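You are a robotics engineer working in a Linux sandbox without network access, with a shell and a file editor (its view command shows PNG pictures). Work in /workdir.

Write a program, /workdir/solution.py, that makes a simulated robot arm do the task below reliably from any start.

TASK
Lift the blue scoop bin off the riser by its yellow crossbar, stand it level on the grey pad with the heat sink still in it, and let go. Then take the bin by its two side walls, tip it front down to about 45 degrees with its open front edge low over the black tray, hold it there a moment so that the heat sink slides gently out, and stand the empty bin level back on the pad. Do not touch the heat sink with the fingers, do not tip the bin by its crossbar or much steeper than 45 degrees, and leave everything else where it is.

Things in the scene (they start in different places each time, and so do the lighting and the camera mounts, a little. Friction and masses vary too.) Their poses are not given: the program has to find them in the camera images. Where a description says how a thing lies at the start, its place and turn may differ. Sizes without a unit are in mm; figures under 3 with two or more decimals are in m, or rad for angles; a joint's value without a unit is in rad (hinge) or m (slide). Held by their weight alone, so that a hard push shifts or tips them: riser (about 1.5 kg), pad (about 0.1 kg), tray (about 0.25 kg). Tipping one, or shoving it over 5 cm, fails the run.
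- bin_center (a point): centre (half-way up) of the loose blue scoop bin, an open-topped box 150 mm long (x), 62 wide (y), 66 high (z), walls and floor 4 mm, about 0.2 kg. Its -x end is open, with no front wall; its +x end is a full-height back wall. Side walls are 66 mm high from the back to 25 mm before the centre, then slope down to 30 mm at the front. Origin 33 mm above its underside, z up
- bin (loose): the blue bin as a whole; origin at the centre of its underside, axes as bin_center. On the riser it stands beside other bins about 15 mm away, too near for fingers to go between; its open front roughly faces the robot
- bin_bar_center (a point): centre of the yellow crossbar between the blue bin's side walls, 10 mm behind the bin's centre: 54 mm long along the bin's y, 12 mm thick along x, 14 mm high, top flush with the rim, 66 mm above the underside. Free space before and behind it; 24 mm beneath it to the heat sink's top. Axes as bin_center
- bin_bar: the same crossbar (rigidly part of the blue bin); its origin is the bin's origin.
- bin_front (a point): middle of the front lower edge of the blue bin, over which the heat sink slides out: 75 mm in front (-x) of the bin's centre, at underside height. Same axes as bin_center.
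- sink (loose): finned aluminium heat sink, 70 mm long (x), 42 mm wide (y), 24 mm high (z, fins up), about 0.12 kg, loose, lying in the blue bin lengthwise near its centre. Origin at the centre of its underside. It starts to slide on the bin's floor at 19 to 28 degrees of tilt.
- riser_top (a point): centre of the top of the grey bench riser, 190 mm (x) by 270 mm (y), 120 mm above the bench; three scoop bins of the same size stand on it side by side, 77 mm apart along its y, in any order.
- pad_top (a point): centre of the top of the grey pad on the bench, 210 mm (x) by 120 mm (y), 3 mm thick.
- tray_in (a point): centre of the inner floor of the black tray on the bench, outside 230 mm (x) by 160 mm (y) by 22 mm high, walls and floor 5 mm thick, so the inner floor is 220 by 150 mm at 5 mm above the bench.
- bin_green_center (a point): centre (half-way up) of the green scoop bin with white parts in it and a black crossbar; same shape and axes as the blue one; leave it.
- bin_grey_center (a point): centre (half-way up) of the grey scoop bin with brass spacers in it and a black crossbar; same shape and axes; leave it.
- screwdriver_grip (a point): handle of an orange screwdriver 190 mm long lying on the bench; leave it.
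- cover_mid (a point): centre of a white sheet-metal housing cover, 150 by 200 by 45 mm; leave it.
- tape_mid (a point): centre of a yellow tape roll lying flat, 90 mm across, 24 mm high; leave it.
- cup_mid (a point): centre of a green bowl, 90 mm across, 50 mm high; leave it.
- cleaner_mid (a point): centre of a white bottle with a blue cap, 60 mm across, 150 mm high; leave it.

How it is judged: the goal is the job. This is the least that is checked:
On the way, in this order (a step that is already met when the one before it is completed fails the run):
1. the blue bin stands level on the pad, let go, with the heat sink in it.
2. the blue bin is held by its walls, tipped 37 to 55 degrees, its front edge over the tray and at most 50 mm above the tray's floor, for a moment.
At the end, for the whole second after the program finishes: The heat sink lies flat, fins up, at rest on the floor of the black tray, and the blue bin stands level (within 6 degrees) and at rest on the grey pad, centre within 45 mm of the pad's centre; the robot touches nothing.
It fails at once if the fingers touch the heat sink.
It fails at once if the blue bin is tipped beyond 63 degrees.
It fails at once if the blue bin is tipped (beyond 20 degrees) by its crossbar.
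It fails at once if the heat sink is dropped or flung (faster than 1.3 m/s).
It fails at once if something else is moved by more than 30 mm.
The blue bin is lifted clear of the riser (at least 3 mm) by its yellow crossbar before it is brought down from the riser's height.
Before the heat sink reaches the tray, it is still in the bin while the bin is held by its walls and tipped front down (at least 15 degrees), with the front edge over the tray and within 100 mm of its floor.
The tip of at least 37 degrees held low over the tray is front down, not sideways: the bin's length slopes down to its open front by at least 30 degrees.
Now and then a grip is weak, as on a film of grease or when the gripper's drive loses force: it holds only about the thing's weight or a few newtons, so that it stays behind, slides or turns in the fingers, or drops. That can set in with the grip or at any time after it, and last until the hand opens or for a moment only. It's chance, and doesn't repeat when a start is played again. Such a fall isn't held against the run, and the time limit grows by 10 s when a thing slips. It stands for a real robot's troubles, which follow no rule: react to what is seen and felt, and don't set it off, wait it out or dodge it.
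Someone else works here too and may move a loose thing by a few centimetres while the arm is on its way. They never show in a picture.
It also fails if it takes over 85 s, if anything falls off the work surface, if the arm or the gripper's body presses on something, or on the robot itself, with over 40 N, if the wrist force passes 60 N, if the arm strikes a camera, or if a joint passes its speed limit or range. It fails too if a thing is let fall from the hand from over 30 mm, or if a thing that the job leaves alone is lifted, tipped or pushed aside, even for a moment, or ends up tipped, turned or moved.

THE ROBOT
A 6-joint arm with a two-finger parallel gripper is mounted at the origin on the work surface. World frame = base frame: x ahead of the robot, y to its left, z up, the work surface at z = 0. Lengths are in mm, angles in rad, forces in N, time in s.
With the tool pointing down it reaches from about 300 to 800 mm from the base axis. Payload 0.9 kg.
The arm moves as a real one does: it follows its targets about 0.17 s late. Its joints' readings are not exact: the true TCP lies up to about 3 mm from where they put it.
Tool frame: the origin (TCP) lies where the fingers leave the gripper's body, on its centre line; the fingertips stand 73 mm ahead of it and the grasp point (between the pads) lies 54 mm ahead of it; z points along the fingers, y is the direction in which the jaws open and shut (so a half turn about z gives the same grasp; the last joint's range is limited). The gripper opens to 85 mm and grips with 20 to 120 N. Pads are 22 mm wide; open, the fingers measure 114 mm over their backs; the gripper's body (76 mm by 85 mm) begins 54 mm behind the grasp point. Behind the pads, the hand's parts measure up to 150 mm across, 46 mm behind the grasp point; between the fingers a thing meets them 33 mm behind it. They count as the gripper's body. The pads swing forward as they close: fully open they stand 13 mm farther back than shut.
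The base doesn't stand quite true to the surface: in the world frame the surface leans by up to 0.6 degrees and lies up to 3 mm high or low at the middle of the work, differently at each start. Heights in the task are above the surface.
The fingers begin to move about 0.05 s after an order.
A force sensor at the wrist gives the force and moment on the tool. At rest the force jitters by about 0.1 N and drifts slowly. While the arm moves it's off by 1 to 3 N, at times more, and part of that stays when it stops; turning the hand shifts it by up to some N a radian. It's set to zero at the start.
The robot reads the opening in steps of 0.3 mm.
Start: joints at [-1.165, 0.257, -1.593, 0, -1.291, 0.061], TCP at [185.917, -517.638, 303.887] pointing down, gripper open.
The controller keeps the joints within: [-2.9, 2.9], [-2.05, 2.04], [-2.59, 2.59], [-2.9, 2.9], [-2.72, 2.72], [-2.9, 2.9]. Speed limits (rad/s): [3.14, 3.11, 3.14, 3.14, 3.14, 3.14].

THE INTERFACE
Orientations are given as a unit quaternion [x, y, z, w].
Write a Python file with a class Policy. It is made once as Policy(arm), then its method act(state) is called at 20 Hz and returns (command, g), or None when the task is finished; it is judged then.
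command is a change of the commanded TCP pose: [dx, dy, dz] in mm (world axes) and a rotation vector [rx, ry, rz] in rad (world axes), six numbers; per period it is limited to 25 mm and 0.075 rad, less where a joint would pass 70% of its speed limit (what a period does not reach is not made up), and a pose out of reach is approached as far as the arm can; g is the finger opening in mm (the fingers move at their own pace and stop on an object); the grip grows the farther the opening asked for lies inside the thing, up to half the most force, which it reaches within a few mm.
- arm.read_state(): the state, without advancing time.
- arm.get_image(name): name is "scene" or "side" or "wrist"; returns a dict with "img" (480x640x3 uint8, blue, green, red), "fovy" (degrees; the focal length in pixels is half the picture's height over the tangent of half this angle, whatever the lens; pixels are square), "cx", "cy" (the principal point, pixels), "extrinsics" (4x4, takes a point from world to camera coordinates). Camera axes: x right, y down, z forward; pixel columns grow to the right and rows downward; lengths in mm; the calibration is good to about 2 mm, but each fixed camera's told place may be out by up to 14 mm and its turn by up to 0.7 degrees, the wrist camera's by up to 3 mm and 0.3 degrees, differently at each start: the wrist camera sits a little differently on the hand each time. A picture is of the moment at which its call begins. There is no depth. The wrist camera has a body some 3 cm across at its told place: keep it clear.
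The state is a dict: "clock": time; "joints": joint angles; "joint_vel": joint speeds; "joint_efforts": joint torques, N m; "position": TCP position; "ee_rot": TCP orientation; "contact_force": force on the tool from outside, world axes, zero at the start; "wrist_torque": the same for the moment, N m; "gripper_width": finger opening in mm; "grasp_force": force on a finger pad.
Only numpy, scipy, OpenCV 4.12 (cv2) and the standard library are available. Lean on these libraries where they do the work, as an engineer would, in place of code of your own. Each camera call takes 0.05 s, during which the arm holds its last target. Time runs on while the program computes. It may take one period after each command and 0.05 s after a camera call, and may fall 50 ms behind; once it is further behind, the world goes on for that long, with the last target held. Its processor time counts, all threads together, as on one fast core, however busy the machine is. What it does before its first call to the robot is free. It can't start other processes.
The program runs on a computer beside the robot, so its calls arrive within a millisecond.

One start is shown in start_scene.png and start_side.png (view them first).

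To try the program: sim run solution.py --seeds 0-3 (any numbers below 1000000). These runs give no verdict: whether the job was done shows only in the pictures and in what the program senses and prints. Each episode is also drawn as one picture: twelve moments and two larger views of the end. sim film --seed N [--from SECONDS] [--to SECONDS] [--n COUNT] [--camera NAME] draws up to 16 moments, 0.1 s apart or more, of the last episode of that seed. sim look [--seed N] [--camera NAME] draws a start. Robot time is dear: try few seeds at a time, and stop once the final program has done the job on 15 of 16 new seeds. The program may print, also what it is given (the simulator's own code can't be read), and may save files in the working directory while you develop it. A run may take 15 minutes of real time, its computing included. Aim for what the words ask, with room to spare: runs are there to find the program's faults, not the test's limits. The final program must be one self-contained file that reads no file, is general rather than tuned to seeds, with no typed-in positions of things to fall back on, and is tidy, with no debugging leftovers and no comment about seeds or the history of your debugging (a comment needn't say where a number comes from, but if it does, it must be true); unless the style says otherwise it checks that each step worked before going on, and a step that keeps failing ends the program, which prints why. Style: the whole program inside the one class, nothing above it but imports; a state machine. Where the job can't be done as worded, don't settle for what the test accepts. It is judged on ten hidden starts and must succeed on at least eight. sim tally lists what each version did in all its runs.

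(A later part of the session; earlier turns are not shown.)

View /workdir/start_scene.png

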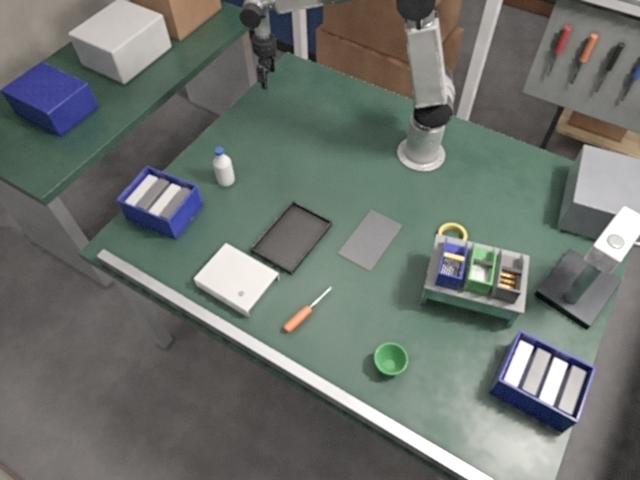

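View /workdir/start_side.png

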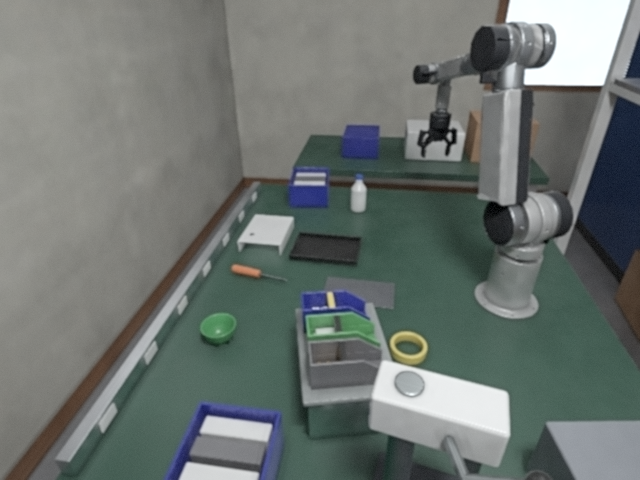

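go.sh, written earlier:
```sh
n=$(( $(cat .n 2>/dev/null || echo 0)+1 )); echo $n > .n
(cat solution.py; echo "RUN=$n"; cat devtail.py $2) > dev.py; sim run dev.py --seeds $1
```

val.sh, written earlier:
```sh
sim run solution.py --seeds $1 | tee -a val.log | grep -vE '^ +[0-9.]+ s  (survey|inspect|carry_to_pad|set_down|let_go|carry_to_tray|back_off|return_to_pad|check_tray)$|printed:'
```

```bash
cd /workdir && md5sum solution.py && cat solution.py | sed -n 1,520p
```

```bash
cd /workdir && cat solution.py | sed -n 520,980p
```

```bash
cd /workdir && cat rv.py off.py devtail.py go.sh val.sh rl.py; ls d | wc -l; ls -t d | head -40
```

```text
f102c65edf2d596f5b44d04ed48cfae5  solution.py
import itertools

import cv2
import numpy as np
from scipy.optimize import least_squares
from scipy.spatial.distance import cdist
from scipy.spatial.transform import Rotation


class Policy:
    """Fetches the blue bin by its crossbar, then pours its heat sink into the tray.

    A state machine: each state is a generator that yields one command per period
    and returns the name of the next state. Every release is followed by "inspect",
    which looks at the bin and picks the step still to be done; that also recovers
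    from slips and drops. Poses are 4x4 matrices; units are mm, rad, N and s.
    """

    PERIOD = 0.05
    ATTEMPTS = 5                        # grips of each kind before giving up
    WORKSPACE = (550, 0), (350, 600)    # centre and half size of the bench within reach

    # The things, in their own frames.
    PAD_SIZE, PAD_TOP = (210, 120), 3
    TRAY_SIZE, TRAY_RIM, TRAY_FLOOR = (230, 160), 22, 5
    RISER_SIZE, RISER_TOP = (190, 270), 120
    BIN_PROFILE = ((-75, 0), (75, 0), (75, 66), (-25, 66), (-75, 30))
    BIN_WIDTH, BIN_HEIGHT = 62, 66
    BAR_TOP = np.array([10.0, 0.0, 66.0])
    SHAFT_LENGTH = 92                   # of the screwdriver, beyond its handle
    LIP = np.array([-75.0, 0.0, 0.0])

    # The hand and its two grips. "point" is the grasp point in the bin's frame, "play"
    # how the bin can move between the pads (x, y, z, roll, pitch, yaw). The hand leans
    # back on the walls, which keeps the wrist from straightening as the bin tips.
    GRASP_DEPTH, FULL_OPENING = 54, 85
    GRIPS = {"crossbar": {"point": (10, 0, 61), "lean": 0, "width": 12, "opening": 44,
                          "play": (0.5, 6, 6, .08, .004, .004)},
             "walls": {"point": (6, 0, 50), "lean": np.radians(20), "width": 62, "opening": 85,
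                       "play": (6, 0.5, 6, .004, .08, .004)}}
    HOVER = 60                          # above the grasp point, before closing in
    WRIST_TURN_LIMIT = 2.7
    SMALL_SLIP, LARGE_SLIP = 5, 14      # a slip between these is made up for by the arm

    # Carrying and pouring.
    TRAVEL_HEIGHT = 340                 # of the empty hand's TCP
    CARRY_HEIGHT = 58                   # of the bin's underside, between pad and tray
    PAUSE_HEIGHT = 36                   # over the pad, for a last look before setting down
    GENTLE = 900                        # acceleration with the bin in hand, mm/s^2
    POUR_TILT, POUR_TIME = np.radians(45), 2.7
    LOW_TILT = np.radians(22)           # by this tilt the lip has come all the way down
    LIP_BEHIND_CENTRE = 32              # of the tray
    LIP_LOW, LIP_HIGH = 14, 36          # above the tray's floor; high clears the heat sink
    TOUCH_FORCE, BUMP_FORCE, FIRM_GRIP = 4.0, 12.0, 30.0

    def __init__(self, arm):
        cv2.setNumThreads(1)
        self.arm = arm
        self.now = arm.read_state()
        self.target = self.tool()
        self.opening = self.FULL_OPENING
        self.camera = np.linalg.inv(arm.get_image("wrist")["extrinsics"] @ self.target)
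        self.bin = self.pad = self.tray = None
        self.riser = None               # points along the riser's outline
        self.spot = None                # where on the pad the bin is to stand
        self.clutter = None             # points of small things on and around the pad
        self.held = None                # the bin's pose in the tool frame
        self.held_at_first = None       # the same before any slip
        self.held_quality = None        # how well it fitted the picture then
        self.fallen = False             # the bin is neither seen nor felt in the hand
        self.grip_kind = None
        self.loaded = True              # the heat sink is in the bin
        self.staged = False             # the loaded bin has stood on the pad
        self.tipped = False             # the bin has been held at the pouring angle
        self.attempts = dict.fromkeys(self.GRIPS, 0)
        self.commands = self.run()

    def act(self, state):
        self.now = state
        return next(self.commands, None)

    def run(self):
        state = "survey"
        while state:
            self.say(state)
            state = yield from getattr(self, state)()

    def say(self, text):
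        print(f"{self.now['clock']:5.1f} s  {text}")

    def give_up(self, reason):
        self.say(f"giving up: {reason}")

    # ------------------------------------------------------------------ states

    def survey(self):
        """Find things roughly with the fixed cameras, then tray and pad from above."""
        overviews = [self.view("scene"), self.view("side")]
        self.bin = self.spot_bin(overviews, self.RISER_TOP)
        if self.bin is None:
            return self.give_up("the blue bin is not to be seen")
        self.tray, view = yield from self.locate_rectangle("tray", overviews)
        if self.tray is None:
            return self.give_up("the tray is not to be found")
        self.pad, view = yield from self.locate_rectangle("pad", overviews + [view])
        if self.pad is None:
            return self.give_up("the pad is not to be found")
        self.clutter = self.find_clutter(view)
        return "inspect"

    def inspect(self):
        """Look down on the free bin and decide what it needs next."""
        view = yield from self.locate_bin()
        if view is None:
            return self.give_up("the bin is not to be found standing upright")
        if self.riser is None:
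            self.riser = self.locate_riser(view)
            self.spot = self.choose_spot()
        elif self.bin[2, 3] < self.RISER_TOP / 2:
            self.follow("pad", view)
        self.loaded = self.sink_in_bin(view, self.bin)
        on_pad = self.stands_on_pad()
        if not self.staged:
            if not self.loaded:
                return self.give_up("the heat sink is not in the bin")
            room = min(3, self.clearance(self.spot, clutter=False) - 6)
            if not on_pad or self.clearance(self.bin, clutter=False) < room:
                return "grip_crossbar"
            self.staged = True
        if self.tipped and not self.loaded and on_pad:
            return "check_tray"
        return "grip_walls"

    def grip_crossbar(self):
        if self.tilt(self.bin) > np.radians(17):
            return self.give_up("the bin lies too steeply to be taken by its crossbar")
        return (yield from self.grip("crossbar", self.crossbar_turn(), "carry_to_pad"))

    def grip_walls(self):
        if abs(self.wrist_turn(self.bin)) > self.WRIST_TURN_LIMIT:
            return self.give_up("the bin faces a way that the wrist cannot follow")
        then = "return_to_pad" if self.tipped and not self.loaded else "carry_to_tray"
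        return (yield from self.grip("walls", 0, then))

    def carry_to_pad(self):
        """Lift the bin by its crossbar, over its neighbours and down to the pad."""
        if not (yield from self.trial_lift()):
            return "put_back"
        start, spot = self.bin_in_hand(), self.spot
        height = max(start[2, 3], self.RISER_TOP + self.BIN_HEIGHT + 22)
        way = np.linspace(start[:2, 3], spot[:2, 3], 20)
        if start[2, 3] < self.RISER_TOP / 2 and cdist(way, self.riser).min() > 80:
            height = max(start[2, 3], self.CARRY_HEIGHT)
        legs = [self.at_height(start, height), self.at_height(spot, height),
                self.shifted(spot, self.PAUSE_HEIGHT)]
        return "set_down" if (yield from self.carry(legs)) else "let_go"

    def carry_to_tray(self):
        """Bring the level bin over the tray, first to where the tray shows behind it."""
        if not (yield from self.trial_lift()):
            return "put_back"
        height = self.CARRY_HEIGHT - self.TRAY_FLOOR
        start, lookout = self.bin_in_hand(), self.pour_pose(0, height, back=-90)
        start = self.at_height(start, max(start[2, 3], lookout[2, 3]))
        if not (yield from self.carry([start, *self.detour(start, lookout), lookout], speed=300)):
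            return "let_go"
        if not self.grip_sound(self.LARGE_SLIP):
            return "return_to_pad"
        self.follow("tray", self.view("wrist"))
        yield from self.carry([self.pour_pose(0, height)])
        return "pour" if self.grip_sound(self.LARGE_SLIP) else "return_to_pad"

    def pour(self):
        """Tip about the lip in one even sweep, lowering the lip early on, and hold."""
        high = self.CARRY_HEIGHT - self.TRAY_FLOOR
        low = self.LIP_LOW if self.loaded else self.LIP_HIGH

        def path(time):
            tilt = self.POUR_TILT * self.ease(time / self.POUR_TIME)
            lip = high + (low - high) * self.ease(tilt / self.LOW_TILT)
            return self.pour_pose(tilt, lip) @ np.linalg.inv(self.held)

        slipped = self.every_few(lambda: self.slip() > self.LARGE_SLIP)
        if (yield from self.track(path, self.POUR_TIME, lambda: self.grip_lost() or slipped())):
            yield from self.wait(1.0)
            if self.slip() < np.inf:
                self.tipped |= abs(self.tilt(self.bin_in_hand()) - self.POUR_TILT) < np.radians(6)
        return "back_off"

    def back_off(self):
        """Draw the lip from under the heat sink, unless that still lies inside, and level."""
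        if not self.still_held():
            return "let_go"
        tilt = self.tilt(self.bin_in_hand())
        legs = [self.pour_pose(0, self.CARRY_HEIGHT - self.TRAY_FLOOR)]
        if not self.sink_in_bin(self.view("wrist"), self.bin_in_hand()):
            lip = self.LIP_LOW if self.loaded and tilt > np.radians(35) else self.LIP_HIGH
            legs = [self.pour_pose(tilt, lip, back=45),
                    self.pour_pose(tilt, self.LIP_HIGH + 8, back=50), *legs]
        yield from self.carry(legs, speed=80, turn=0.8)
        return "return_to_pad"

    def return_to_pad(self):
        """Bring the bin, held by its walls, back over the pad."""
        if not self.still_held():
            return "let_go"
        height = self.spot[2, 3] + self.CARRY_HEIGHT
        start, over_pad = (self.at_height(pose, height) for pose in (self.bin_in_hand(), self.spot))
        legs = [start, *self.detour(start, over_pad), over_pad,
                self.shifted(self.spot, self.PAUSE_HEIGHT)]
        return "set_down" if (yield from self.carry(legs, speed=300, turn=0.8)) else "let_go"

    def set_down(self):
        """Stand the bin on the pad, going by how it now sits in the hand."""
        if self.still_held():
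            self.follow("pad", self.view("wrist"))
            yield from self.carry([self.shifted(self.spot, self.PAUSE_HEIGHT - 8)], speed=120,
                                  settle=False)
            bumped = self.force_guard(self.BUMP_FORCE)
            if (yield from self.carry([self.shifted(self.spot, 9)], speed=50, guard=bumped)):
                yield from self.lower(19)
        return "let_go"

    def put_back(self):
        """The trial lift failed: stand the bin where it stood and grip it afresh."""
        if self.still_held():
            yield from self.lower(min(self.bin_in_hand()[2, 3] - self.bin[2, 3], 12) + 2)
        self.held = None
        yield from self.set_opening(self.GRIPS[self.grip_kind]["opening"])
        return f"grip_{self.grip_kind}"

    def let_go(self):
        """Open the hand and draw it out along the fingers."""
        self.bin = self.bin_in_hand()
        self.bin[2, 3] = min(self.bin[2, 3], self.RISER_TOP)
        self.held = None
        yield from self.set_opening(self.GRIPS[self.grip_kind]["opening"])
        out = self.target @ self.pose((0, 0, -45))
        yield from self.move([out, self.at_height(out, max(out[2, 3], 270))], settle=False)
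        return "inspect"

    def check_tray(self):
        """The bin is back and empty: confirm that the heat sink lies in the tray."""
        yield from self.look_at(self.point(self.tray, (-25, 0, 0)), self.yaw(self.tray), 330)
        if not self.sink_in_tray(self.view("wrist")):
            return self.give_up("the heat sink is not seen lying flat in the tray")
        return self.say("done: the heat sink lies in the tray, the bin stands on the pad")

    # ---------------------------------------------------------------- handling

    def grip(self, kind, turn, then):
        """Close in on the bin, watching that it stays put, and shut the fingers."""
        self.attempts[kind] += 1
        if self.attempts[kind] > self.ATTEMPTS:
            return self.give_up(f"gripping the bin by its {kind} keeps failing")
        grip = self.GRIPS[kind]
        grasp = (self.pose(grip["point"], turn, grip["lean"], np.pi)
                 @ self.pose((0, 0, -self.GRASP_DEPTH)))
        hover = grasp @ self.pose((0, 0, -self.HOVER))
        self.grip_kind, self.opening = kind, grip["opening"]
        goal = self.bin @ hover
        yield from self.move([self.at_height(goal, max(goal[2, 3], self.target[2, 3] - 80)), goal])
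        seen = self.see_standing(12)
        if seen is None:
            return "inspect"
        self.bin = seen
        bumped = self.force_guard(self.BUMP_FORCE)
        moved = self.every_few(lambda: self.see_standing(7) is None)
        if (yield from self.move([self.bin @ hover, self.bin @ grasp], speed=90,
                                 watch=lambda: bumped() or moved())):
            yield from self.set_opening(max(grip["width"] - 14, 0))
            if abs(self.now["gripper_width"] - grip["width"]) < 4:
                play = np.maximum(grip["play"], (6, 6, 6, 0, 0, 0))
                self.held, quality = self.see_held(np.linalg.inv(grasp), play, 0.65)
                self.held_quality = np.clip(quality, 0.5, 0.8)
                self.held_at_first, self.fallen = self.held, False
                return then
        self.say("the grip missed")
        yield from self.set_opening(grip["opening"])
        yield from self.move([self.bin @ hover], speed=120)
        return "inspect"

    def see_standing(self, tolerance):
        """The free bin's pose as seen now, or None if it is not where it was."""
        seen, quality = self.fit_bin(self.view("wrist"), self.bin, (8, 8, 2, .01, .01, .08))
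        if quality > 0.4 and self.bin_shift(seen, self.bin) < tolerance:
            return seen
        return self.say("the bin is not where it was")

    def see_held(self, expected, play, enough):
        """The bin's pose in the tool frame and the fit's quality; searches if need be."""
        view = self.view("wrist")
        unmoved = view["tool"] @ expected

        def merit(fit):                 # the farther the bin seems to have gone, the more doubt
            return fit[1] - 0.008 * self.bin_shift(fit[0], unmoved)

        best = self.fit_bin(view, unmoved, play)
        pivot = view["tool"] @ self.pose((0, 0, self.GRASP_DEPTH))
        for swing in np.radians([0, -7, 7, -15, 15, -25, 25]):
            if best[1] > enough:
                break
            start = pivot @ self.pose((0, 0, 0), 0, swing) @ np.linalg.inv(pivot) @ unmoved
            fits = [self.fit_bin(view, self.shifted(start, dz), play) for dz in (5, -6, -13, -20)]
            best = max(best, *fits, key=merit)
        seen, quality = best
        return np.linalg.inv(view["tool"]) @ seen, quality

    def slip(self):
        """Bring the bin's pose in the hand up to date; returns how far it has slipped."""
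        if self.grip_lost():
            return np.inf
        seen, quality = self.see_held(self.held, self.GRIPS[self.grip_kind]["play"],
                                      0.8 * self.held_quality)
        if quality < 0.6 * self.held_quality:
            self.say("the bin is not seen in the hand")
            self.fallen = self.now["grasp_force"] < self.FIRM_GRIP
            return np.inf
        if self.bin_shift(seen, self.held) > 2.5:
            self.say(f"the bin has slipped by {self.bin_shift(seen, self.held):.0f} mm")
            self.held = seen
        return self.bin_shift(self.held, self.held_at_first)

    def grip_lost(self):
        return self.fallen or self.now["gripper_width"] < self.GRIPS[self.grip_kind]["width"] - 6

    def still_held(self):
        """Take in any slip; False if the bin has fallen out."""
        self.slip()
        return not self.grip_lost()

    def grip_sound(self, tolerance):
        sound = self.slip() < tolerance and self.now["grasp_force"] > self.FIRM_GRIP
        if not sound:
            self.say("the grip is not to be trusted")
        return sound

    def trial_lift(self):
        """Raise the bin a little and check that it came along, firmly held."""
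        yield from self.carry([self.shifted(self.bin_in_hand(), 12)], speed=60)
        return self.grip_sound(self.SMALL_SLIP)

    def lower(self, depth):
        """Creep down until the wrist feels the surface, then ease off."""
        step = 0.6
        touched = self.force_guard(self.TOUCH_FORCE)
        for _ in range(int(depth / step)):
            if touched() or self.grip_lost():
                break
            yield self.command(self.shifted(self.target, -step))
        if touched():
            lag = self.tool()[2, 3] - self.target[2, 3]
            yield self.command(self.shifted(self.target, 0.7 * lag))
        yield from self.wait(0.15)

    def force_guard(self, limit):
        rest = np.array(self.now["contact_force"])
        return lambda: np.linalg.norm(self.now["contact_force"] - rest) > limit

    @staticmethod
    def every_few(check, periods=5):
        """Thin out a check that needs a picture, since each one halts the motion."""
        calls = itertools.count(1)
        return lambda: next(calls) % periods == 0 and check()

    # ---------------------------------------------------------------- planning

    def bin_in_hand(self):
        return self.target @ self.held

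    def wrist_turn(self, pose):
        """About the last joint's angle, were the hand at this place and heading."""
        return self.wrap(np.arctan2(pose[1, 3], pose[0, 3]) - self.yaw(pose))

    def crossbar_turn(self):
        """The hand's turn on the bin; if it can, one with the camera away from the riser."""
        side = np.sign((self.riser.mean(0) - self.spot[:2, 3]) @ self.spot[:2, 1])
        turn = -side * np.pi / 2
        if abs(self.wrist_turn(self.bin @ self.pose((0, 0, 0), turn))) > self.WRIST_TURN_LIMIT:
            turn = -turn
        return turn

    def clearance(self, bin_pose, clutter=True):
        """Gap between the things around and a bin here with the open hand on its walls."""
        def gap(points, middle, half_size):
            local = (points - bin_pose[:2, 3]) @ bin_pose[:2, :2] - (middle, 0)
            return self.box_distance(local, half_size).min(initial=np.inf)

        # Bin and camera make a long narrow box, the open hand a short wide one.
        gaps = [gap(self.riser, 35, (110, 31)), gap(self.riser, 22, (42, 76))]
        if clutter:
            gaps += [gap(self.clutter["low"], 0, (75, 31)), gap(self.clutter["tall"], 0, (75, 31)),
                     gap(self.clutter["tall"], 5, (20, 58))]
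        return min(gaps)

    def choose_spot(self):
        """The bin's place on the pad: square in the middle, unless something crowds it."""
        steps = range(-36, 37, 4)
        x, y, turn = np.array([(x, y, np.radians(degrees)) for x in steps for y in steps
                               for degrees in range(-72, 73, 8) if np.hypot(x, y) < 37]).T
        cos, sin = np.abs(np.cos(turn)), np.abs(np.sin(turn))
        overhang = np.maximum(np.abs(x) + 75 * cos + 31 * sin - self.PAD_SIZE[0] / 2,
                              np.abs(y) + 75 * sin + 31 * cos - self.PAD_SIZE[1] / 2)
        cost = 0.4 * np.maximum(overhang + 4, 0) + 0.08 * np.hypot(x, y) + 5 * np.abs(turn)
        best, least = self.pad, np.inf
        for i in np.argsort(cost):
            if cost[i] >= least:
                break
            spot = self.pad @ self.pose((x[i], y[i], 0), turn[i])
            if abs(self.wrist_turn(spot)) < self.WRIST_TURN_LIMIT - np.pi / 2:
                gap = self.clearance(spot)
                total = cost[i] + max(16 - gap, 0) + 4 * max(7 - gap, 0)
                if total < least:
                    best, least = spot, total
        return best

    def detour(self, start, goal):
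        """Stops for a low carry between two poses that keep it off the riser."""
        away = start[:2, 3] + goal[:2, 3] - 2 * self.riser.mean(0)
        away = np.r_[away / np.linalg.norm(away), 0]
        near = min(start, goal, key=lambda pose: self.clearance(pose, clutter=False))

        def between(a, b, share):
            return self.pose(a[:3, 3] + share * (b[:3, 3] - a[:3, 3]),
                             self.yaw(a) + share * self.wrap(self.yaw(b) - self.yaw(a)))

        def tightest(stops):
            route = [start, *stops, goal]
            return min(self.clearance(between(a, b, share), clutter=False)
                       for a, b in zip(route, route[1:]) for share in np.linspace(0, 1, 12))

        sidesteps = [[self.pose(near[:3, 3] + reach * away, self.yaw(near))] for reach in (60, 120)]
        return max([[], *sidesteps], key=lambda stops: round(min(tightest(stops), 15) / 2))

    def stands_on_pad(self):
        offset = (np.linalg.inv(self.pad) @ self.bin)[:3, 3]
        return (np.hypot(*offset[:2]) < 41 and abs(offset[2]) < 12
                and self.tilt(self.bin) < np.radians(5))

    def pour_pose(self, tilt, height, back=0):
        """The bin tipped front down, its lip at a height above the tray's floor."""
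        lip = (self.LIP_BEHIND_CENTRE + back, 0, self.TRAY_FLOOR - self.TRAY_RIM + height)
        return self.tray @ self.pose(lip, 0, -tilt) @ self.pose(-self.LIP)

    # ------------------------------------------------------------------ motion

    def tool(self, state=None):
        state = state or self.now
        return self.matrix(Rotation.from_quat(state["ee_rot"]), state["position"])

    def command(self, goal):
        shift = goal[:3, 3] - self.target[:3, 3]
        turn = Rotation.from_matrix(goal[:3, :3] @ self.target[:3, :3].T).as_rotvec()
        self.target = goal
        return np.r_[shift, turn], self.opening

    def wait(self, seconds):
        for _ in range(round(seconds / self.PERIOD)):
            yield self.command(self.target)

    def set_opening(self, opening):
        self.opening = opening
        yield from self.wait(0.2)
        for _ in range(20):
            before = self.now["gripper_width"]
            yield from self.wait(0.1)
            if abs(self.now["gripper_width"] - before) < 0.4:
                break

    def settle(self):
        yield from self.wait(0.2)
        for _ in range(12):
            if np.abs(self.now["joint_vel"]).max() < 0.012:
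                break
            yield from self.wait(self.PERIOD)
        self.target = self.tool()

    def carry(self, bin_poses, guard=lambda: False, **options):
        """Move the held bin gently through the poses; False if it falls or guard() objects."""
        goals = [pose @ np.linalg.inv(self.held) for pose in bin_poses]
        return (yield from self.move(goals, pivot=self.point(self.held, self.LIP),
                                     acceleration=self.GENTLE,
                                     watch=lambda: self.grip_lost() or guard(), **options))

    def move(self, goals, speed=400, turn=1.2, acceleration=1600, pivot=(0, 0, 0),
             watch=None, settle=True):
        """Glide through tool poses, rounding the corners; False if watch() stops it."""
        flip = Rotation.from_euler("x", np.pi)

        def coordinates(pose):
            angles = (Rotation.from_matrix(pose[:3, :3]) * flip).as_euler("ZYX")
            angles[0] = np.arctan2(pose[1, 3], pose[0, 3]) - self.wrist_turn(pose)
            return np.r_[self.point(pose, pivot), angles]

        knots = np.array([coordinates(pose) for pose in [self.target, *goals]])
        legs = np.diff(knots, axis=0)
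        length, angle = np.linalg.norm(legs[:, :3], axis=1), np.linalg.norm(legs[:, 3:], axis=1)
        spans = np.max([1.5 * length / speed, np.sqrt(6 * length / acceleration),
                        1.5 * angle / turn, np.sqrt(6 * angle / 5)], axis=0) + 0.01
        starts = np.r_[0, np.cumsum(spans[:-1] - 0.25 * np.minimum(spans[:-1], spans[1:]))]

        def path(time):
            here = knots[0] + self.ease((time - starts) / spans) @ legs
            rotation = Rotation.from_euler("ZYX", here[3:]) * flip
            return self.matrix(rotation, here[:3] - rotation.apply(pivot))

        return (yield from self.track(path, (starts + spans).max(), watch, settle))

    def track(self, path, duration, watch, settle=True):
        """Follow path(time); if watch() objects, call the arm back to where it is."""
        for step in range(1, int(np.ceil(duration / self.PERIOD)) + 1):
            yield self.command(path(step * self.PERIOD))
            if watch and watch():
                yield self.command(self.tool())
                yield from self.settle()
                return False
        if settle:
            yield from self.settle()
        return True
```

```text

    def look_at(self, point, yaw, distance):
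        """Hold the wrist camera over a point, which then shows above the fingers."""
        lean = -0.3
        eye = np.array(point) + (0, 0, distance)
        goal = self.pose((0, 0, 0), yaw, lean, np.pi)
        goal[:3, 3] = eye - goal[:3, :3] @ self.camera[:3, 3]
        height = max(goal[2, 3], self.target[2, 3])
        if np.linalg.norm(goal[:2, 3] - self.target[:2, 3]) > 100:
            height = max(height, self.TRAVEL_HEIGHT)
        rise = self.at_height(self.target, max(self.target[2, 3], min(height, 290)))
        self.opening = self.FULL_OPENING
        yield from self.move([rise, self.at_height(goal, height), goal])

    # ---------------------------------------------------------------- locating

    def locate_rectangle(self, kind, overviews):
        """Try the best guesses from above; returns the pose and its picture."""
        for guess in self.search_rectangle(overviews, kind, *self.WORKSPACE):
            yield from self.look_at(guess[:3, 3], self.yaw(guess), 440)
            view = self.view("wrist")
            for start in self.search_rectangle([view], kind, guess[:2, 3], (170, 170)):
                pose, matched, in_view = self.fit_rectangle(view, kind, start)
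                half_size = np.divide(self.rectangle(kind)[0], 2) - 16
                image, valid = self.plan_view(view, pose, half_size, 4)
                plain = (self.plainness(image) * valid).mean() > 0.5
                if plain and matched > 0.8 * max(in_view, 0.5):
                    return pose, view
        return None, None

    def follow(self, kind, view):
        """Check the pad's or tray's pose past the bin, in case someone has moved it."""
        known = getattr(self, kind)
        bin_pose = self.bin if self.held is None else view["tool"] @ self.held
        view = dict(view, free=view["free"].copy())
        shadow = self.project(view, self.point(bin_pose, self.bin_corners() * (1.04, 1.1, 1)))
        cv2.fillConvexPoly(view["free"], cv2.convexHull(shadow.astype(np.int32)), 0)
        shifts = sorted(itertools.product((0, -24, 24), (0, -24, 24), (0,)), key=np.linalg.norm)
        fits = [self.fit_rectangle(view, kind, known @ self.pose(shift)) for shift in shifts]
        pose, needed = known, 0.17
        for rank, (other, matched, in_view) in enumerate(fits):
            trusted = matched > max(needed, 0.75 * in_view)
            if trusted:
                pose = other
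            if trusted or rank == 0:    # a farther place must match more of the outline
                needed = max(needed, matched + 0.04)
        if np.linalg.norm(pose[:2, 3] - known[:2, 3]) < 9:
            return
        self.say(f"the {kind} has been moved")
        setattr(self, kind, self.at_height(pose, known[2, 3]))
        if kind == "pad":
            self.spot = self.choose_spot()

    def spot_bin(self, views, height):
        guesses = (self.guess_bin(view, height) for view in views)
        return next((guess for guess in guesses if guess is not None), None)

    def locate_riser(self, view):
        """Outline of the riser under the bin, whose middle is at one of three places."""
        fits = [self.fit_rectangle(view, "riser", self.bin @ self.pose((0, y, 0)))
                for y in (-77, 0, 77)]
        pose = max(fits, key=lambda fit: fit[1] / max(fit[2], 0.5))[0]
        corners = self.point(pose, self.corners("riser"))
        return np.linspace(corners, np.roll(corners, 1, 0), 50).reshape(-1, 3)[:, :2]

    def find_clutter(self, view):
        """Points of things near the pad: "tall" ones reach the fingers, "low" ones don't."""
        def points(mask, height):
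            return self.back_project(view, np.argwhere(mask[::3, ::3])[:, ::-1] * 3, height)[:, :2]

        def blobs(mask):
            return cv2.morphologyEx(mask.astype(np.uint8), cv2.MORPH_OPEN, np.ones((5, 5)))

        blue, green, red = np.moveaxis(view["smooth"], -1, 0)
        bowl = points(blobs((green > 1.55 * red) & (green > 1.4 * blue) & (green > blue + 25)), 45)
        edges = cv2.Canny(red.astype(np.uint8), 50, 100) * view["free"]
        low = points(cv2.dilate(edges, np.ones((2, 2))), 12)
        off_pad = self.box_distance((low - self.pad[:2, 3]) @ self.pad[:2, :2],
                                    np.divide(self.PAD_SIZE, 2))
        low = low[(off_pad > 8) & (off_pad < 70)]

        # The screwdriver's shaft may reach over the pad; it is found from the handle.
        orange = blobs((red > 1.3 * green) & (red > blue + 45) & (green < 1.6 * blue + 10))
        count, labels, stats, _ = cv2.connectedComponentsWithStats(orange)
        if count > 1 and stats[1:, cv2.CC_STAT_AREA].max() > 450:
            handle = points(labels == stats[1:, cv2.CC_STAT_AREA].argmax() + 1, 12)
            middle = handle.mean(0)
            axis = np.linalg.eigh(np.cov(handle.T))[1][:, 1]
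            axis *= np.sign(axis @ (self.pad[:2, 3] - middle))
            neck = middle + axis * ((handle - middle) @ axis).max()
            shaft = np.linspace(neck, neck + axis * self.SHAFT_LENGTH, 24)
            beside = 3 * np.array([-axis[1], axis[0]])
            low = np.vstack([low, handle, shaft + beside, shaft - beside])
        return {"low": low, "tall": bowl[cdist(bowl, self.pad[None, :2, 3])[:, 0] < 190]}

    def locate_bin(self):
        """Measure the free bin's pose; returns the picture it was found in, or None."""
        heights = 0, self.RISER_TOP, self.RISER_TOP + self.BIN_HEIGHT
        for attempt in range(5):
            top = self.point(self.bin, (0, 0, self.BIN_HEIGHT))
            on_riser = self.bin[2, 3] > self.RISER_TOP / 2
            yaw = self.yaw(self.bin) - on_riser * np.pi / 2     # turned for the next grip
            azimuth = np.arctan2(top[1], top[0])
            yaw = azimuth + np.clip(self.wrap(yaw - azimuth), -2.3, 2.3)
            yield from self.look_at(top, yaw, 270 + 20 * attempt)
            view = self.view("wrist")
            guesses = [self.guess_bin(view, height) for height in heights]
            about_face = self.pose(self.BAR_TOP, np.pi) @ self.pose(-self.BAR_TOP)
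            fits = [self.fit_bin(view, guess @ flip, (15, 15, 30, .12, .12, .2), (20, 10, 5, 3))
                    for guess in guesses if guess is not None for flip in (np.eye(4), about_face)]
            seen, quality = max(fits, key=lambda fit: fit[1], default=(None, 0))
            if quality > 0.55:
                if self.tilt(seen) < np.radians(4):
                    level = self.pose(seen[:3, 3], self.yaw(seen))
                    seen = self.fit_bin(view, level, (15, 15, 30, .003, .003, .2))[0]
                off_centre = np.linalg.norm(seen[:3, 3] - self.bin[:3, 3])
                self.bin = seen
                if off_centre < 60:
                    return view
            else:
                cameras = ("side", "scene") if attempt % 2 else ("scene", "side")
                guess = self.spot_bin(map(self.view, cameras), heights[attempt // 2 % 2])
                self.bin = self.bin if guess is None else guess
        return None

    # ------------------------------------------------------------------ vision

    def view(self, name):
        """A picture with its focal length and, for the wrist, the pixels the hand hides."""
        state = self.arm.read_state()
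        view = dict(self.arm.get_image(name), tool=self.tool(state))
        view["focal"] = view["img"].shape[0] / 2 / np.tan(np.radians(view["fovy"]) / 2)
        view["smooth"] = cv2.GaussianBlur(view["img"], (0, 0), 1.0).astype(np.float32)
        view["free"] = np.ones(view["img"].shape[:2], np.uint8)
        if name == "wrist":
            jaw = state["gripper_width"] / 2
            tip = 75 - 13 * (jaw / 42.5) ** 2
            for side in (-1, 1):
                finger = itertools.product((-13, 13), (jaw - 2, jaw + 14), (0, tip))
                links = [(x, y, z) for x in (-20, 20) for y, z in (
                    (jaw - 1, tip - 49), (jaw + 28, tip - 49), (jaw + 48, -20), (8, -20))]
                for part in (list(finger), links):
                    corners = self.point(view["tool"], np.array(part) * (1, side, 1))
                    hull = cv2.convexHull(self.project(view, corners).astype(np.int32))
                    cv2.fillConvexPoly(view["free"], hull, 0)
            view["free"][420:] = 0
        return view

    def project(self, view, points):
        local = self.point(view["extrinsics"], points)
        depth = np.maximum(local[..., 2:], 1.0)
        return local[..., :2] / depth * view["focal"] + (view["cx"], view["cy"])

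    def silhouette(self, view, points):
        """Index pairs of the sides of the points' convex hull in the picture."""
        pixels = self.project(view, points).astype(np.float32)
        hull = cv2.convexHull(pixels, returnPoints=False).ravel()
        return zip(hull, np.roll(hull, -1))

    def back_project(self, view, pixels, height):
        camera = np.linalg.inv(view["extrinsics"])
        rays = np.c_[(pixels - (view["cx"], view["cy"])) / view["focal"], np.ones(len(pixels))]
        rays = rays @ camera[:3, :3].T
        return camera[:3, 3] + rays * (height - camera[2, 3]) / rays[:, 2:]

    @staticmethod
    def sample(image, pixels):
        return cv2.remap(image, pixels.astype(np.float32), None, cv2.INTER_LINEAR)

    def plan_view(self, view, frame, half_size, step):
        """The picture laid out on a frame's xy plane (rows along x), and its valid part."""
        xs, ys = (np.arange(-half, half + step / 2, step) for half in half_size)
        grid = np.stack(np.meshgrid(xs, ys, [0.0], indexing="ij"), -1)[:, :, 0]
        pixels = self.project(view, self.point(frame, grid))
        return self.sample(view["smooth"], pixels), self.sample(view["free"], pixels) > 0

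    @staticmethod
    def blueness(image):
        """High on the bin, about zero on grey and on the bench, low on the crossbar."""
        return image[..., 0] - (image[..., 1] + image[..., 2]) / 2

    @staticmethod
    def tones(image):
        """Log brightness and relative greenness, scaled so that 1 is a clear step."""
        grey = image.mean(-1) + 8
        green = (image[..., 1] - (image[..., 0] + image[..., 2]) / 2) / grey
        return np.stack([np.log(grey) / 0.2, green / 0.1], -1)

    def guess_bin(self, view, height):
        """Rough pose of a bin standing at a height, from the yellow blob amid blue."""
        image = view["smooth"]
        blueness = self.blueness(image) / (image.mean(-1) + 30)
        green_to_red = image[..., 1] / (image[..., 2] + 1)
        yellow = (blueness < -0.11) & (green_to_red > 0.75) & (green_to_red < 1.14)
        blue = blueness > 0.15
        count, labels, stats, _ = cv2.connectedComponentsWithStats(yellow.astype(np.uint8))
        best, most_blue = None, 0.15
        for label in np.flatnonzero(stats[1:count, cv2.CC_STAT_AREA] >= 15) + 1:
            pixels = np.argwhere(labels == label)[:, ::-1]
            points = self.back_project(view, pixels, height + self.BIN_HEIGHT - 2)
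            centre = points.mean(0)
            spread, axes = np.linalg.eigh(np.cov(points[:, :2].T))
            if not (22 < np.sqrt(12 * spread[1]) < 130 and 250 < np.hypot(*centre[:2]) < 900):
                continue
            yaw = np.arctan2(axes[1, 0], axes[0, 0])
            yaw += np.pi * (axes[:, 0] @ centre[:2] < 0)
            guess = self.pose(centre + (0, 0, 2), yaw) @ self.pose(-self.BAR_TOP)
            walls = list(itertools.product(range(-50, 71, 10), (-29, -25, 25, 29), (45, 60)))
            spots = self.project(view, self.point(guess, walls))[None]
            share = self.sample(blue.astype(np.float32), spots).mean()
            if share > most_blue:
                best, most_blue = guess, share
        return best

    def plainness(self, image):
        """1 where a plan view is even and grey, 0 where coloured, negative where busy."""
        light = self.tones(image)[..., 0]
        calm = cv2.morphologyEx(light, cv2.MORPH_GRADIENT, np.ones((3, 3))) < 0.8
        colour = np.ptp(image, axis=-1) / (image.mean(-1) + 8)
        return np.where(calm, np.clip(1.6 - 10 * colour, 0, 1), -0.7)

    def search_rectangle(self, views, kind, centre, half_size):
        """Likely poses of the pad or the tray in a region of the bench, best first."""
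        found = [hit for view in views for hit in self.scan(view, kind, centre, half_size)]
        poses = []
        for _, pose in sorted(found, key=lambda hit: -hit[0]):
            if all(np.linalg.norm(pose[:3, 3] - other[:3, 3]) > 80 for other in poses):
                poses.append(pose)
        return poses[:3]

    def scan(self, view, kind, centre, half_size):
        """For each heading, the best score and pose of a plain rectangle with clear edges."""
        size, height = self.rectangle(kind)
        step = 4
        image, valid = self.plan_view(view, self.pose((*centre, height)), half_size, step)
        tones = self.tones(image)
        tones[..., 1] /= max(np.median(tones[..., 1][valid]), 0.5)
        white = tones[..., 0] > np.median(tones[..., 0][valid]) + 2.4    # the cover, or glare
        inside = (self.plainness(image) - 0.5 * white) * valid
        if self.tray is not None:
            cells = np.stack(np.indices(valid.shape), -1) * step + np.subtract(centre, half_size)
            local = (cells - self.tray[:2, 3]) @ self.tray[:2, :2]
            inside[self.box_distance(local, np.divide(self.TRAY_SIZE, 2)) < 0] = -1
        planes = np.dstack([tones, inside, valid]).astype(np.float32)
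        middle = (np.array(valid.shape[::-1]) - 1) / 2
        along, across = (round(side / 2 / step) for side in size)
        canvas = max(valid.shape)
        for degrees in range(-90, 90, 4):
            spin = cv2.getRotationMatrix2D(middle, -degrees, 1)
            spin[:, 2] += (canvas - 1) / 2 - middle
            turned = cv2.warpAffine(planes, spin, (canvas, canvas))
            sides = []
            for axis, reach, window in ((0, along, (2 * across, 1)), (1, across, (1, 2 * along))):
                ahead, behind = np.roll(turned, -1, axis), np.roll(turned, 1, axis)
                change = (ahead - behind)[..., :2] * (ahead[..., 3:] * behind[..., 3:] > 0.99)
                for sign in (-1, 1):
                    lighter, greener = np.moveaxis(np.clip(sign * change, -1, 1), -1, 0)
                    edge = ((lighter if kind == "tray" else np.abs(lighter)) + greener) / 2
                    sides.append(np.roll(cv2.blur(edge, window), -sign * reach, axis))
            score = (2 * cv2.blur(turned[..., 2], (2 * across - 7, 2 * along - 7))
                     + 0.5 * np.sum(sides, 0) + 2 * np.min(sides, 0))
            _, peak, _, place = cv2.minMaxLoc(score)
            column, row = (cv2.invertAffineTransform(spin) @ (*place, 1) - middle) * step
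            position = centre[0] + row, centre[1] + column, height
            yield peak, self.pose(position, np.radians(degrees))

    def rectangle(self, kind):
        return {"pad": (self.PAD_SIZE, self.PAD_TOP), "tray": (self.TRAY_SIZE, self.TRAY_RIM),
                "riser": (self.RISER_SIZE, self.RISER_TOP)}[kind]

    def corners(self, kind):
        signs = np.array([(-1, -1, 0), (1, -1, 0), (1, 1, 0), (-1, 1, 0)])
        return signs * (*self.rectangle(kind)[0], 0) / 2

    def fit_rectangle(self, view, kind, start):
        """Refine the pose of a thing's rectangular top by its outline on the bench."""
        start = self.pose((*start[:2, 3], self.rectangle(kind)[1]), self.yaw(start))
        corners = self.corners(kind)
        if kind == "tray":
            corners = np.vstack([corners, corners - (0, 0, self.TRAY_RIM)])

        def outline(pose):
            return [(corners[i], corners[j], np.zeros(3), 1)
                    for i, j in self.silhouette(view, self.point(pose, corners))]

        def contrast(colours, _):
            change = np.gradient(self.tones(colours), axis=1)
            return 1.5 * np.minimum(np.abs(change[..., 0]), 0.3) + 4 * change[..., 1]

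        return self.fit_edges(view, start, outline, contrast, 0.3,
                              (20, 20, 3, .002, .002, .1), (24, 10, 4))

    def bin_corners(self):
        half = self.BIN_WIDTH / 2
        return np.array([(x, y, z) for y in (-half, half) for x, z in self.BIN_PROFILE])

    def fit_bin(self, view, start, spread, ranges=(12, 6, 3)):
        """Refine the bin's pose by the edges of its blue body and yellow crossbar.

        Going outward, blueness falls at polarity 1 and rises at -1; at 0, a crease
        between two blue faces, any change will do.
        """
        body = self.bin_corners()
        bar = np.array([(x, 0, z) for x in (4, 16) for z in (52, 66)], float)
        reach = np.array([0, 22, 0])

        def outline(pose):
            eye = np.linalg.inv(view["extrinsics"] @ pose)[:3, 3]
            edges = [(body[2], body[7], body[2] * (0.9, 0, 1), int(eye[0] < 80))]
            for i in (2, 3, 7, 8):      # the side walls' rims, level and sloping
                crease = eye[1] * np.sign(body[i, 1]) > 36
                edges.append((body[i], body[i + 1], body[i] * (1, 0.9, 1), int(not crease)))
            for i, j in self.silhouette(view, self.point(pose, body)):
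                if min(body[i, 2], body[j, 2]) == 0:
                    edges.append((body[i], body[j], body.mean(0), 1))
            if eye[0] < 30:
                lip = np.array([-75, 0, 4 * (eye[0] > -75)])
                edges.append((lip - reach, lip + reach, lip + (5, 0, 0), 1))
            bearing = np.arctan2(bar[:, 0] - eye[0], eye[2] - bar[:, 2])
            for corner in bar[[bearing.argmin(), bearing.argmax()]]:
                edges.append((corner - reach, corner + reach, bar.mean(0), -1))
            for y in (-27, 27):
                edges.append((np.array([4, y, 66]), np.array([16, y, 66]), self.BAR_TOP, -1))
            return edges

        def contrast(colours, polarity):
            bluer = np.gradient(self.blueness(colours), axis=1)
            lighter = np.gradient(colours.mean(-1), axis=1)
            return np.where(polarity == 0, np.hypot(bluer, lighter) * 1.5, -polarity * bluer)

        pose, matched, in_view = self.fit_edges(view, start, outline, contrast, 2.2, spread, ranges)
        return pose, matched / max(in_view, 0.5)

    def fit_edges(self, view, start, outline, contrast, threshold, spread, ranges):
        """Pull a model's edges onto the picture's, searching ever closer across them.

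        outline(pose) lists (end, end, inner point, polarity); contrast() rates colour
        profiles that run outward; spread is the doubt in the start's x, y, z, roll,
        pitch and yaw. Returns the pose and the shares of the outline that match and
        that are in view.
        """
        def pose_at(change):
            return start @ self.matrix(Rotation.from_rotvec(change[3:]), change[:3])

        change = np.zeros(6)
        for reach in ranges:
            pose = pose_at(change)
            points, normals, polarity = [], [], []
            for a, b, inner, sign in outline(pose):
                pa, pb, pc = self.project(view, self.point(pose, [a, b, inner]))
                normal = np.array([pb[1] - pa[1], pa[0] - pb[0]])
                length = np.linalg.norm(normal)
                count = int(np.clip(length / 6, 2, 30))
                points += list(np.linspace(a, b, count + 2)[1:-1])
                normals += [normal * np.sign(normal @ (pa - pc)) / max(length, 1e-6)] * count
                polarity += [sign] * count
            points, normals, polarity = np.array(points), np.array(normals), np.array(polarity)
            pixels = self.project(view, self.point(pose, points))
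            offsets = np.arange(-reach - 1, reach + 2)
            lines = pixels[:, None] + offsets[:, None] * normals[:, None]
            free = self.sample(view["free"], lines) > 0
            visible = free[:, reach - 2:reach + 5].all(1)
            rating = contrast(self.sample(view["smooth"], lines), polarity[:, None])
            rating *= cv2.erode(free.astype(np.uint8), np.ones((1, 3), np.uint8))
            middle = rating[:, 1:-1]
            crest = (middle >= rating[:, :-2]) & (middle >= rating[:, 2:])
            appeal = np.sqrt(np.maximum(middle, 0)) * (1 - 0.6 * np.abs(offsets[1:-1]) / reach)
            peak = (appeal * crest).argmax(1) + 1
            before, top, after = (rating[np.arange(len(peak)), peak + k] for k in (-1, 0, 1))
            good = visible & (top > threshold) & (top >= np.maximum(before, after))
            if good.sum() < 12:
                return start, 0.0, 1.0
            fine = (after - before) / np.maximum(2 * (2 * top - before - after), 1e-6)
            wanted = ((pixels * normals).sum(1) + offsets[peak] + fine)[good]

            def misfit(change):
                seen = self.project(view, self.point(pose_at(change), points[good]))
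                return (seen * normals[good]).sum(1) - wanted

            def residuals(change):
                scale = reach / 4
                error = misfit(change) / scale
                return np.r_[np.sign(error) * np.sqrt(np.log1p(error ** 2)), 2 * change / spread]

            change = least_squares(residuals, change, x_scale=spread, method="lm",
                                   xtol=1e-3, ftol=1e-3, max_nfev=60).x
        return pose_at(change), (np.abs(misfit(change)) < 1.8).sum() / len(points), visible.mean()

    def sink_in_bin(self, view, bin_pose):
        """Whether a long stretch of the bin's floor is not blue but striped."""
        image, valid = self.plan_view(view, bin_pose @ self.pose((0, 0, 26)), (70, 14), 1.0)
        light = np.log(image[..., 1] + 20)
        ripple = np.abs(light - cv2.blur(light, (7, 1)))[:, 3:-3].mean(1)
        blue = (self.blueness(image) / (image.mean(-1) + 30)).mean(1)
        return ((ripple > 0.02) & (np.abs(blue) < 0.12) & valid.all(1)).sum() > 25

    def sink_in_tray(self, view):
        """Whether bright fins fill a patch of the heat sink's plan size in the tray."""
        top = self.tray @ self.pose((0, 0, self.TRAY_FLOOR + 24 - self.TRAY_RIM))
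        image, _ = self.plan_view(view, top, (112, 76), 1.0)
        ridges = cv2.morphologyEx(image[..., 1], cv2.MORPH_TOPHAT, np.ones((9, 9)))
        fins = ridges > np.where(image[..., 1] > 215, 4, 12)    # glare flattens the ridges
        patch = np.pad(fins.astype(np.uint8), 10)
        for operation, size in ((cv2.MORPH_CLOSE, 7), (cv2.MORPH_OPEN, 17)):
            patch = cv2.morphologyEx(patch, operation, np.ones((size, size)))
        for contour in cv2.findContours(patch, cv2.RETR_EXTERNAL, cv2.CHAIN_APPROX_SIMPLE)[0]:
            width, length = sorted(cv2.minAreaRect(contour)[1])
            if 32 < width < 56 and 56 < length < 86:
                return True
        return False

    # ---------------------------------------------------------------- geometry

    @staticmethod
    def matrix(rotation, position):
        pose = np.eye(4)
        pose[:3, :3], pose[:3, 3] = rotation.as_matrix(), position
        return pose

    def pose(self, position, yaw=0.0, pitch=0.0, roll=0.0):
        return self.matrix(Rotation.from_euler("ZYX", (yaw, pitch, roll)), position)

    @staticmethod
    def ease(progress):
        progress = np.clip(progress, 0, 1)
        return progress ** 2 * (3 - 2 * progress)

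    def shifted(self, pose, rise):
        return self.pose((0, 0, rise)) @ pose

    def at_height(self, pose, height):
        return self.shifted(pose, height - pose[2, 3])

    def bin_shift(self, a, b):
        """How far apart two poses of the bin are, over its middle part."""
        marks = list(itertools.product((-40, 60), (-31, 31), (20, 66)))
        return np.linalg.norm(self.point(a, marks) - self.point(b, marks), axis=1).max()

    @staticmethod
    def box_distance(points, half_size):
        """Distance of 2D points from a centred rectangle, negative inside it."""
        beyond = np.abs(points) - half_size
        return np.linalg.norm(np.maximum(beyond, 0), axis=-1) + np.minimum(beyond.max(-1), 0)

    @staticmethod
    def point(pose, local):
        return np.asarray(local) @ pose[:3, :3].T + pose[:3, 3]

    @staticmethod
    def yaw(pose):
        return np.arctan2(pose[1, 0], pose[0, 0])

    @staticmethod
    def tilt(pose):
        return np.arccos(np.clip(pose[2, 2], -1, 1))

    @staticmethod
    def wrap(angle):
        return (angle + np.pi) % (2 * np.pi) - np.pi
```

```text
from off import *
import sys,os
def load(k):
    D=pickle.load(open(max(glob.glob('d/r_%s*'%k),key=os.path.getmtime),'rb'))
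    for v in D['V']: v['im']['img']=cv2.imdecode(v['im']['img'],1)
    return D
def draw(D,r):
    p,v=mk(r['n'],r['im'],r['st']); img=base(v); t=''
    for k in set(f[0] for f in r['fits']):
        f=max([f for f in r['fits'] if f[0]==k],key=lambda f:f[2]); t+=' %s %.2f'%(k,f[2])
        dbin(p,v,img,f[1]) if k=='bin' else drect(p,v,img,f[1],k,(255,0,255))
    if r['ph']=='survey' and r['fits']:
        for k,h in(('low',12),('tall',45)):
            for q in p.project(v,np.c_[D['clutter'][k],np.full(len(D['clutter'][k]),h)]): cv2.circle(img,tuple(q.astype(int).tolist()),1,(255,255,0))
        dbin(p,v,img,D['spot'],(0,255,0))
    cv2.putText(img,'%.1f %s%s'%(r['st']['clock'],r['ph'][:22],t),(5,470),0,.6,(0,255,255),2); return img
if __name__=='__main__':
    D=load(sys.argv[1]); V=[v for v in D['V'] if v['n']=='wrist' and(v['fits'] or v is D['V'][-1])]
    if len(sys.argv)>2: V=[v for v in V if float(sys.argv[2])<=v['st']['clock']<=float(sys.argv[3])]
    else: V=[v for i,v in enumerate(V) if i==0 or v['ph']!=V[i-1]['ph'] or any(f[0]!='bin' for f in v['fits'])]
    V=[V[i] for i in np.unique(np.linspace(0,len(V)-1,20).astype(int))]
    grid([cv2.resize(draw(D,v),None,fx=.8,fy=.8,interpolation=3) for v in V],4)
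import pickle,glob,cv2,numpy as np,time,itertools
from solution import Policy
from scipy.spatial.transform import Rotation as R
np.set_printoptions(precision=2,suppress=True,linewidth=160)
class Arm:
    def read_state(s): return s.st
    def get_image(s,n): return s.im
def mk(n,im,st):
    a=Arm(); a.st=st; a.im=im; p=Policy(a); return p,p.view(n)
def ps(T): return None if T is None else np.r_[T[:3,3],R.from_matrix(T[:3,:3]).as_euler('ZYX',degrees=True)]
def poly(p,v,img,T,pts,c): cv2.polylines(img,[(p.project(v,p.point(T,pts))*8).astype(np.int32)],True,c,1,cv2.LINE_AA,3)
def drect(p,v,img,T,k,c=(0,0,255)):
    poly(p,v,img,T,np.array([(-1,-1,0),(1,-1,0),(1,1,0),(-1,1,0)])*(*p.rectangle(k)[0],0)/2,c)
def dbin(p,v,img,T,c=(0,0,255)):
    for y in(-31,31): poly(p,v,img,T,[(x,y,z) for x,z in p.BIN_PROFILE],c)
    poly(p,v,img,T,[(75,-31,66),(75,31,66),(75,31,0),(75,-31,0)],c); poly(p,v,img,T,[(4,-27,66),(4,27,66),(16,27,66),(16,-27,66)],c)
def base(v):
    img=v['img'].copy(); cv2.drawContours(img,cv2.findContours(v['free'],cv2.RETR_LIST,2)[0],-1,(0,255,255),1); return img
def grid(L,n,f='m.png'):
    L=L+[L[0]*0]*(-len(L)%n); cv2.imwrite(f,np.vstack([np.hstack(L[i:i+n]) for i in range(0,len(L),n)]))
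if __name__=='__main__':
  out=[]
  for f in sorted(glob.glob('d/p1_*')):
    log,ims=pickle.load(open(f,'rb'))
    p,v=mk(*ims[0]); print('scene bin',ps(p.guess_bin(v,120)),'side',ps(p.guess_bin(mk(*ims[1])[1],120)))
    G={}
    for k in('pad','tray'):
        t=time.process_time(); G[k]=p.search_rectangle(v,k,(550,0),(350,600)); print(k,[ps(g) for g in G[k]],time.process_time()-t)
    W=[i for i in ims if i[0]=='wrist']
    for i,k in((0,'tray'),(1,'pad')):
        p,v=mk(*W[i]); g=p.search_rectangle(v,k,G[k][0][:2,3],(170,170)); T,q=p.fit_rectangle(v,k,g[0]); print(k,ps(g[0]),ps(T),q)
        img=base(v); drect(p,v,img,T,k); out.append(img)
    for w in W[2:]:
        p,v=mk(*w); t=time.process_time(); F=[]
        for h in(0,120,186):
            g=p.guess_bin(v,h)
            if g is not None:
              for fl in(np.eye(4),p.pose(p.BAR_TOP,np.pi)@p.pose(-p.BAR_TOP)): F.append(p.fit_bin(v,g@fl,(15,15,30,.12,.12,.2),(20,10,5,3)))
        T,q=max(F,key=lambda x:x[1],default=(np.eye(4),0)); T2,q2=p.fit_bin(v,p.pose(T[:3,3],p.yaw(T)),(15,15,30,.003,.003,.2))
        p.bin=T2; Rr=p.locate_riser(v)
        print('bin',ps(T),np.array([x[1] for x in F]),ps(T2),round(q2,2),round(time.process_time()-t,2),p.sink_in_bin(v),ps(Rr)[:4])
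        img=base(v); dbin(p,v,img,T2); drect(p,v,img,Rr,'riser',(255,0,255)); out.append(img)
  grid(out[:9],3); grid(out[9:],3,'m2.png')

import pickle, time
_P = Policy
class Policy(_P):
    def __init__(s, arm):
        s.L=[]; s.V=[]; s.ph=''; s.N=[]
        super().__init__(arm)
        np.set_printoptions(precision=1,suppress=True,linewidth=150)
    def ps(s,T): return np.r_[T[:3,3],Rotation.from_matrix(T[:3,:3]).as_euler('ZYX',degrees=True)]
    def say(s,t):
        s.ph=t; super().say(t+('   bin %s'%s.ps(s.bin) if t.startswith(('grip_','check','find_t')) else ''))
    def view(s,n):
        v=super().view(n); s.V.append(dict(n=n,ph=s.ph,st=s.arm.read_state(),tool=v['tool'],fits=[],im={k:v[k] for k in('img','extrinsics','fovy','cx','cy')},held=s.held)); v['rec']=s.V[-1]; return v
    def fit_bin(s,v,*a):
        r=super().fit_bin(v,*a); v['rec']['fits'].append(('bin',r[0],r[1],a[0])); return r
    def fit_rectangle(s,v,k,st,**kw):
        r=super().fit_rectangle(v,k,st,**kw); v['rec']['fits'].append((k,r[0],r[1],st)); return r
    def choose_spot(s):
        r=super().choose_spot(); print('   pad',s.ps(s.pad),'spot',s.ps(np.linalg.inv(s.pad)@r),'clear %.0f'%s.clearance(r)); return r
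    def act(s,st):
        s.L.append((st,s.target,s.ph))
        try: c=super().act(st)
        except Exception:
            import traceback; print(traceback.format_exc()); c=None
        if c is None or st['clock']>93:
            c=None
            for v in s.V: v['im']['img']=cv2.imencode('.jpg',v['im']['img'],[1,95])[1]
            pickle.dump(dict(L=s.L,V=s.V,**{k:getattr(s,k) for k in('pad','tray','riser','spot','clutter','bin')}),open('d/r_%d_%d.pk'%(abs(s.V[0]['im']['extrinsics'][2,3])*1000%99991,RUN),'wb'))
            if c is None: print('rec r_%d_%d'%(abs(s.V[0]['im']['extrinsics'][2,3])*1000%99991,RUN))
        return c
n=$(( $(cat .n 2>/dev/null || echo 0)+1 )); echo $n > .n
(cat solution.py; echo "RUN=$n"; cat devtail.py $2) > dev.py; sim run dev.py --seeds $1
sim run solution.py --seeds $1 | tee -a val.log | grep -vE '^ +[0-9.]+ s  (survey|inspect|carry_to_pad|set_down|let_go|carry_to_tray|back_off|return_to_pad|check_tray)$|printed:'
from rv import *
D=load(sys.argv[1]); p,_=mk(D['V'][0]['n'],D['V'][0]['im'],D['V'][0]['st'])
if len(sys.argv)>2:
  for st,T,ph in D['L']:
    if float(sys.argv[2])<=st['clock']<=float(sys.argv[3]): print('%.2f'%st['clock'],ph[:14],st['position'],'tz %.1f'%T[2,3],st['contact_force'],'%.1f %.0f'%(st['gripper_width'],st['grasp_force']))
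else:
  for v in D['V']:
    F=[f for f in v['fits'] if f[0]=='bin']
    if F:
        f=max(F,key=lambda f:f[2]); print('%.1f'%v['st']['clock'],v['ph'][:14],'q %.2f'%f[2],'shift %.1f'%p.bin_shift(f[1],f[3]),ps(f[1]),'' if v['held'] is None else 'vs held %.1f'%p.bin_shift(f[1],v['tool']@v['held']))
    F=[f for f in v['fits'] if f[0]!='bin']
    if F: f=max(F,key=lambda f:f[2]); print('%.1f'%v['st']['clock'],'     ',f[0],len(F),'q %.2f'%f[2],ps(f[1])[:4])
6
r_92578_15.pk
r_47239_15.pk
p1_1799220153332415154.pk
p1_1799220153231183270.pk
p1_1799220153152121711.pk
start_1799220052903825071.pk
```

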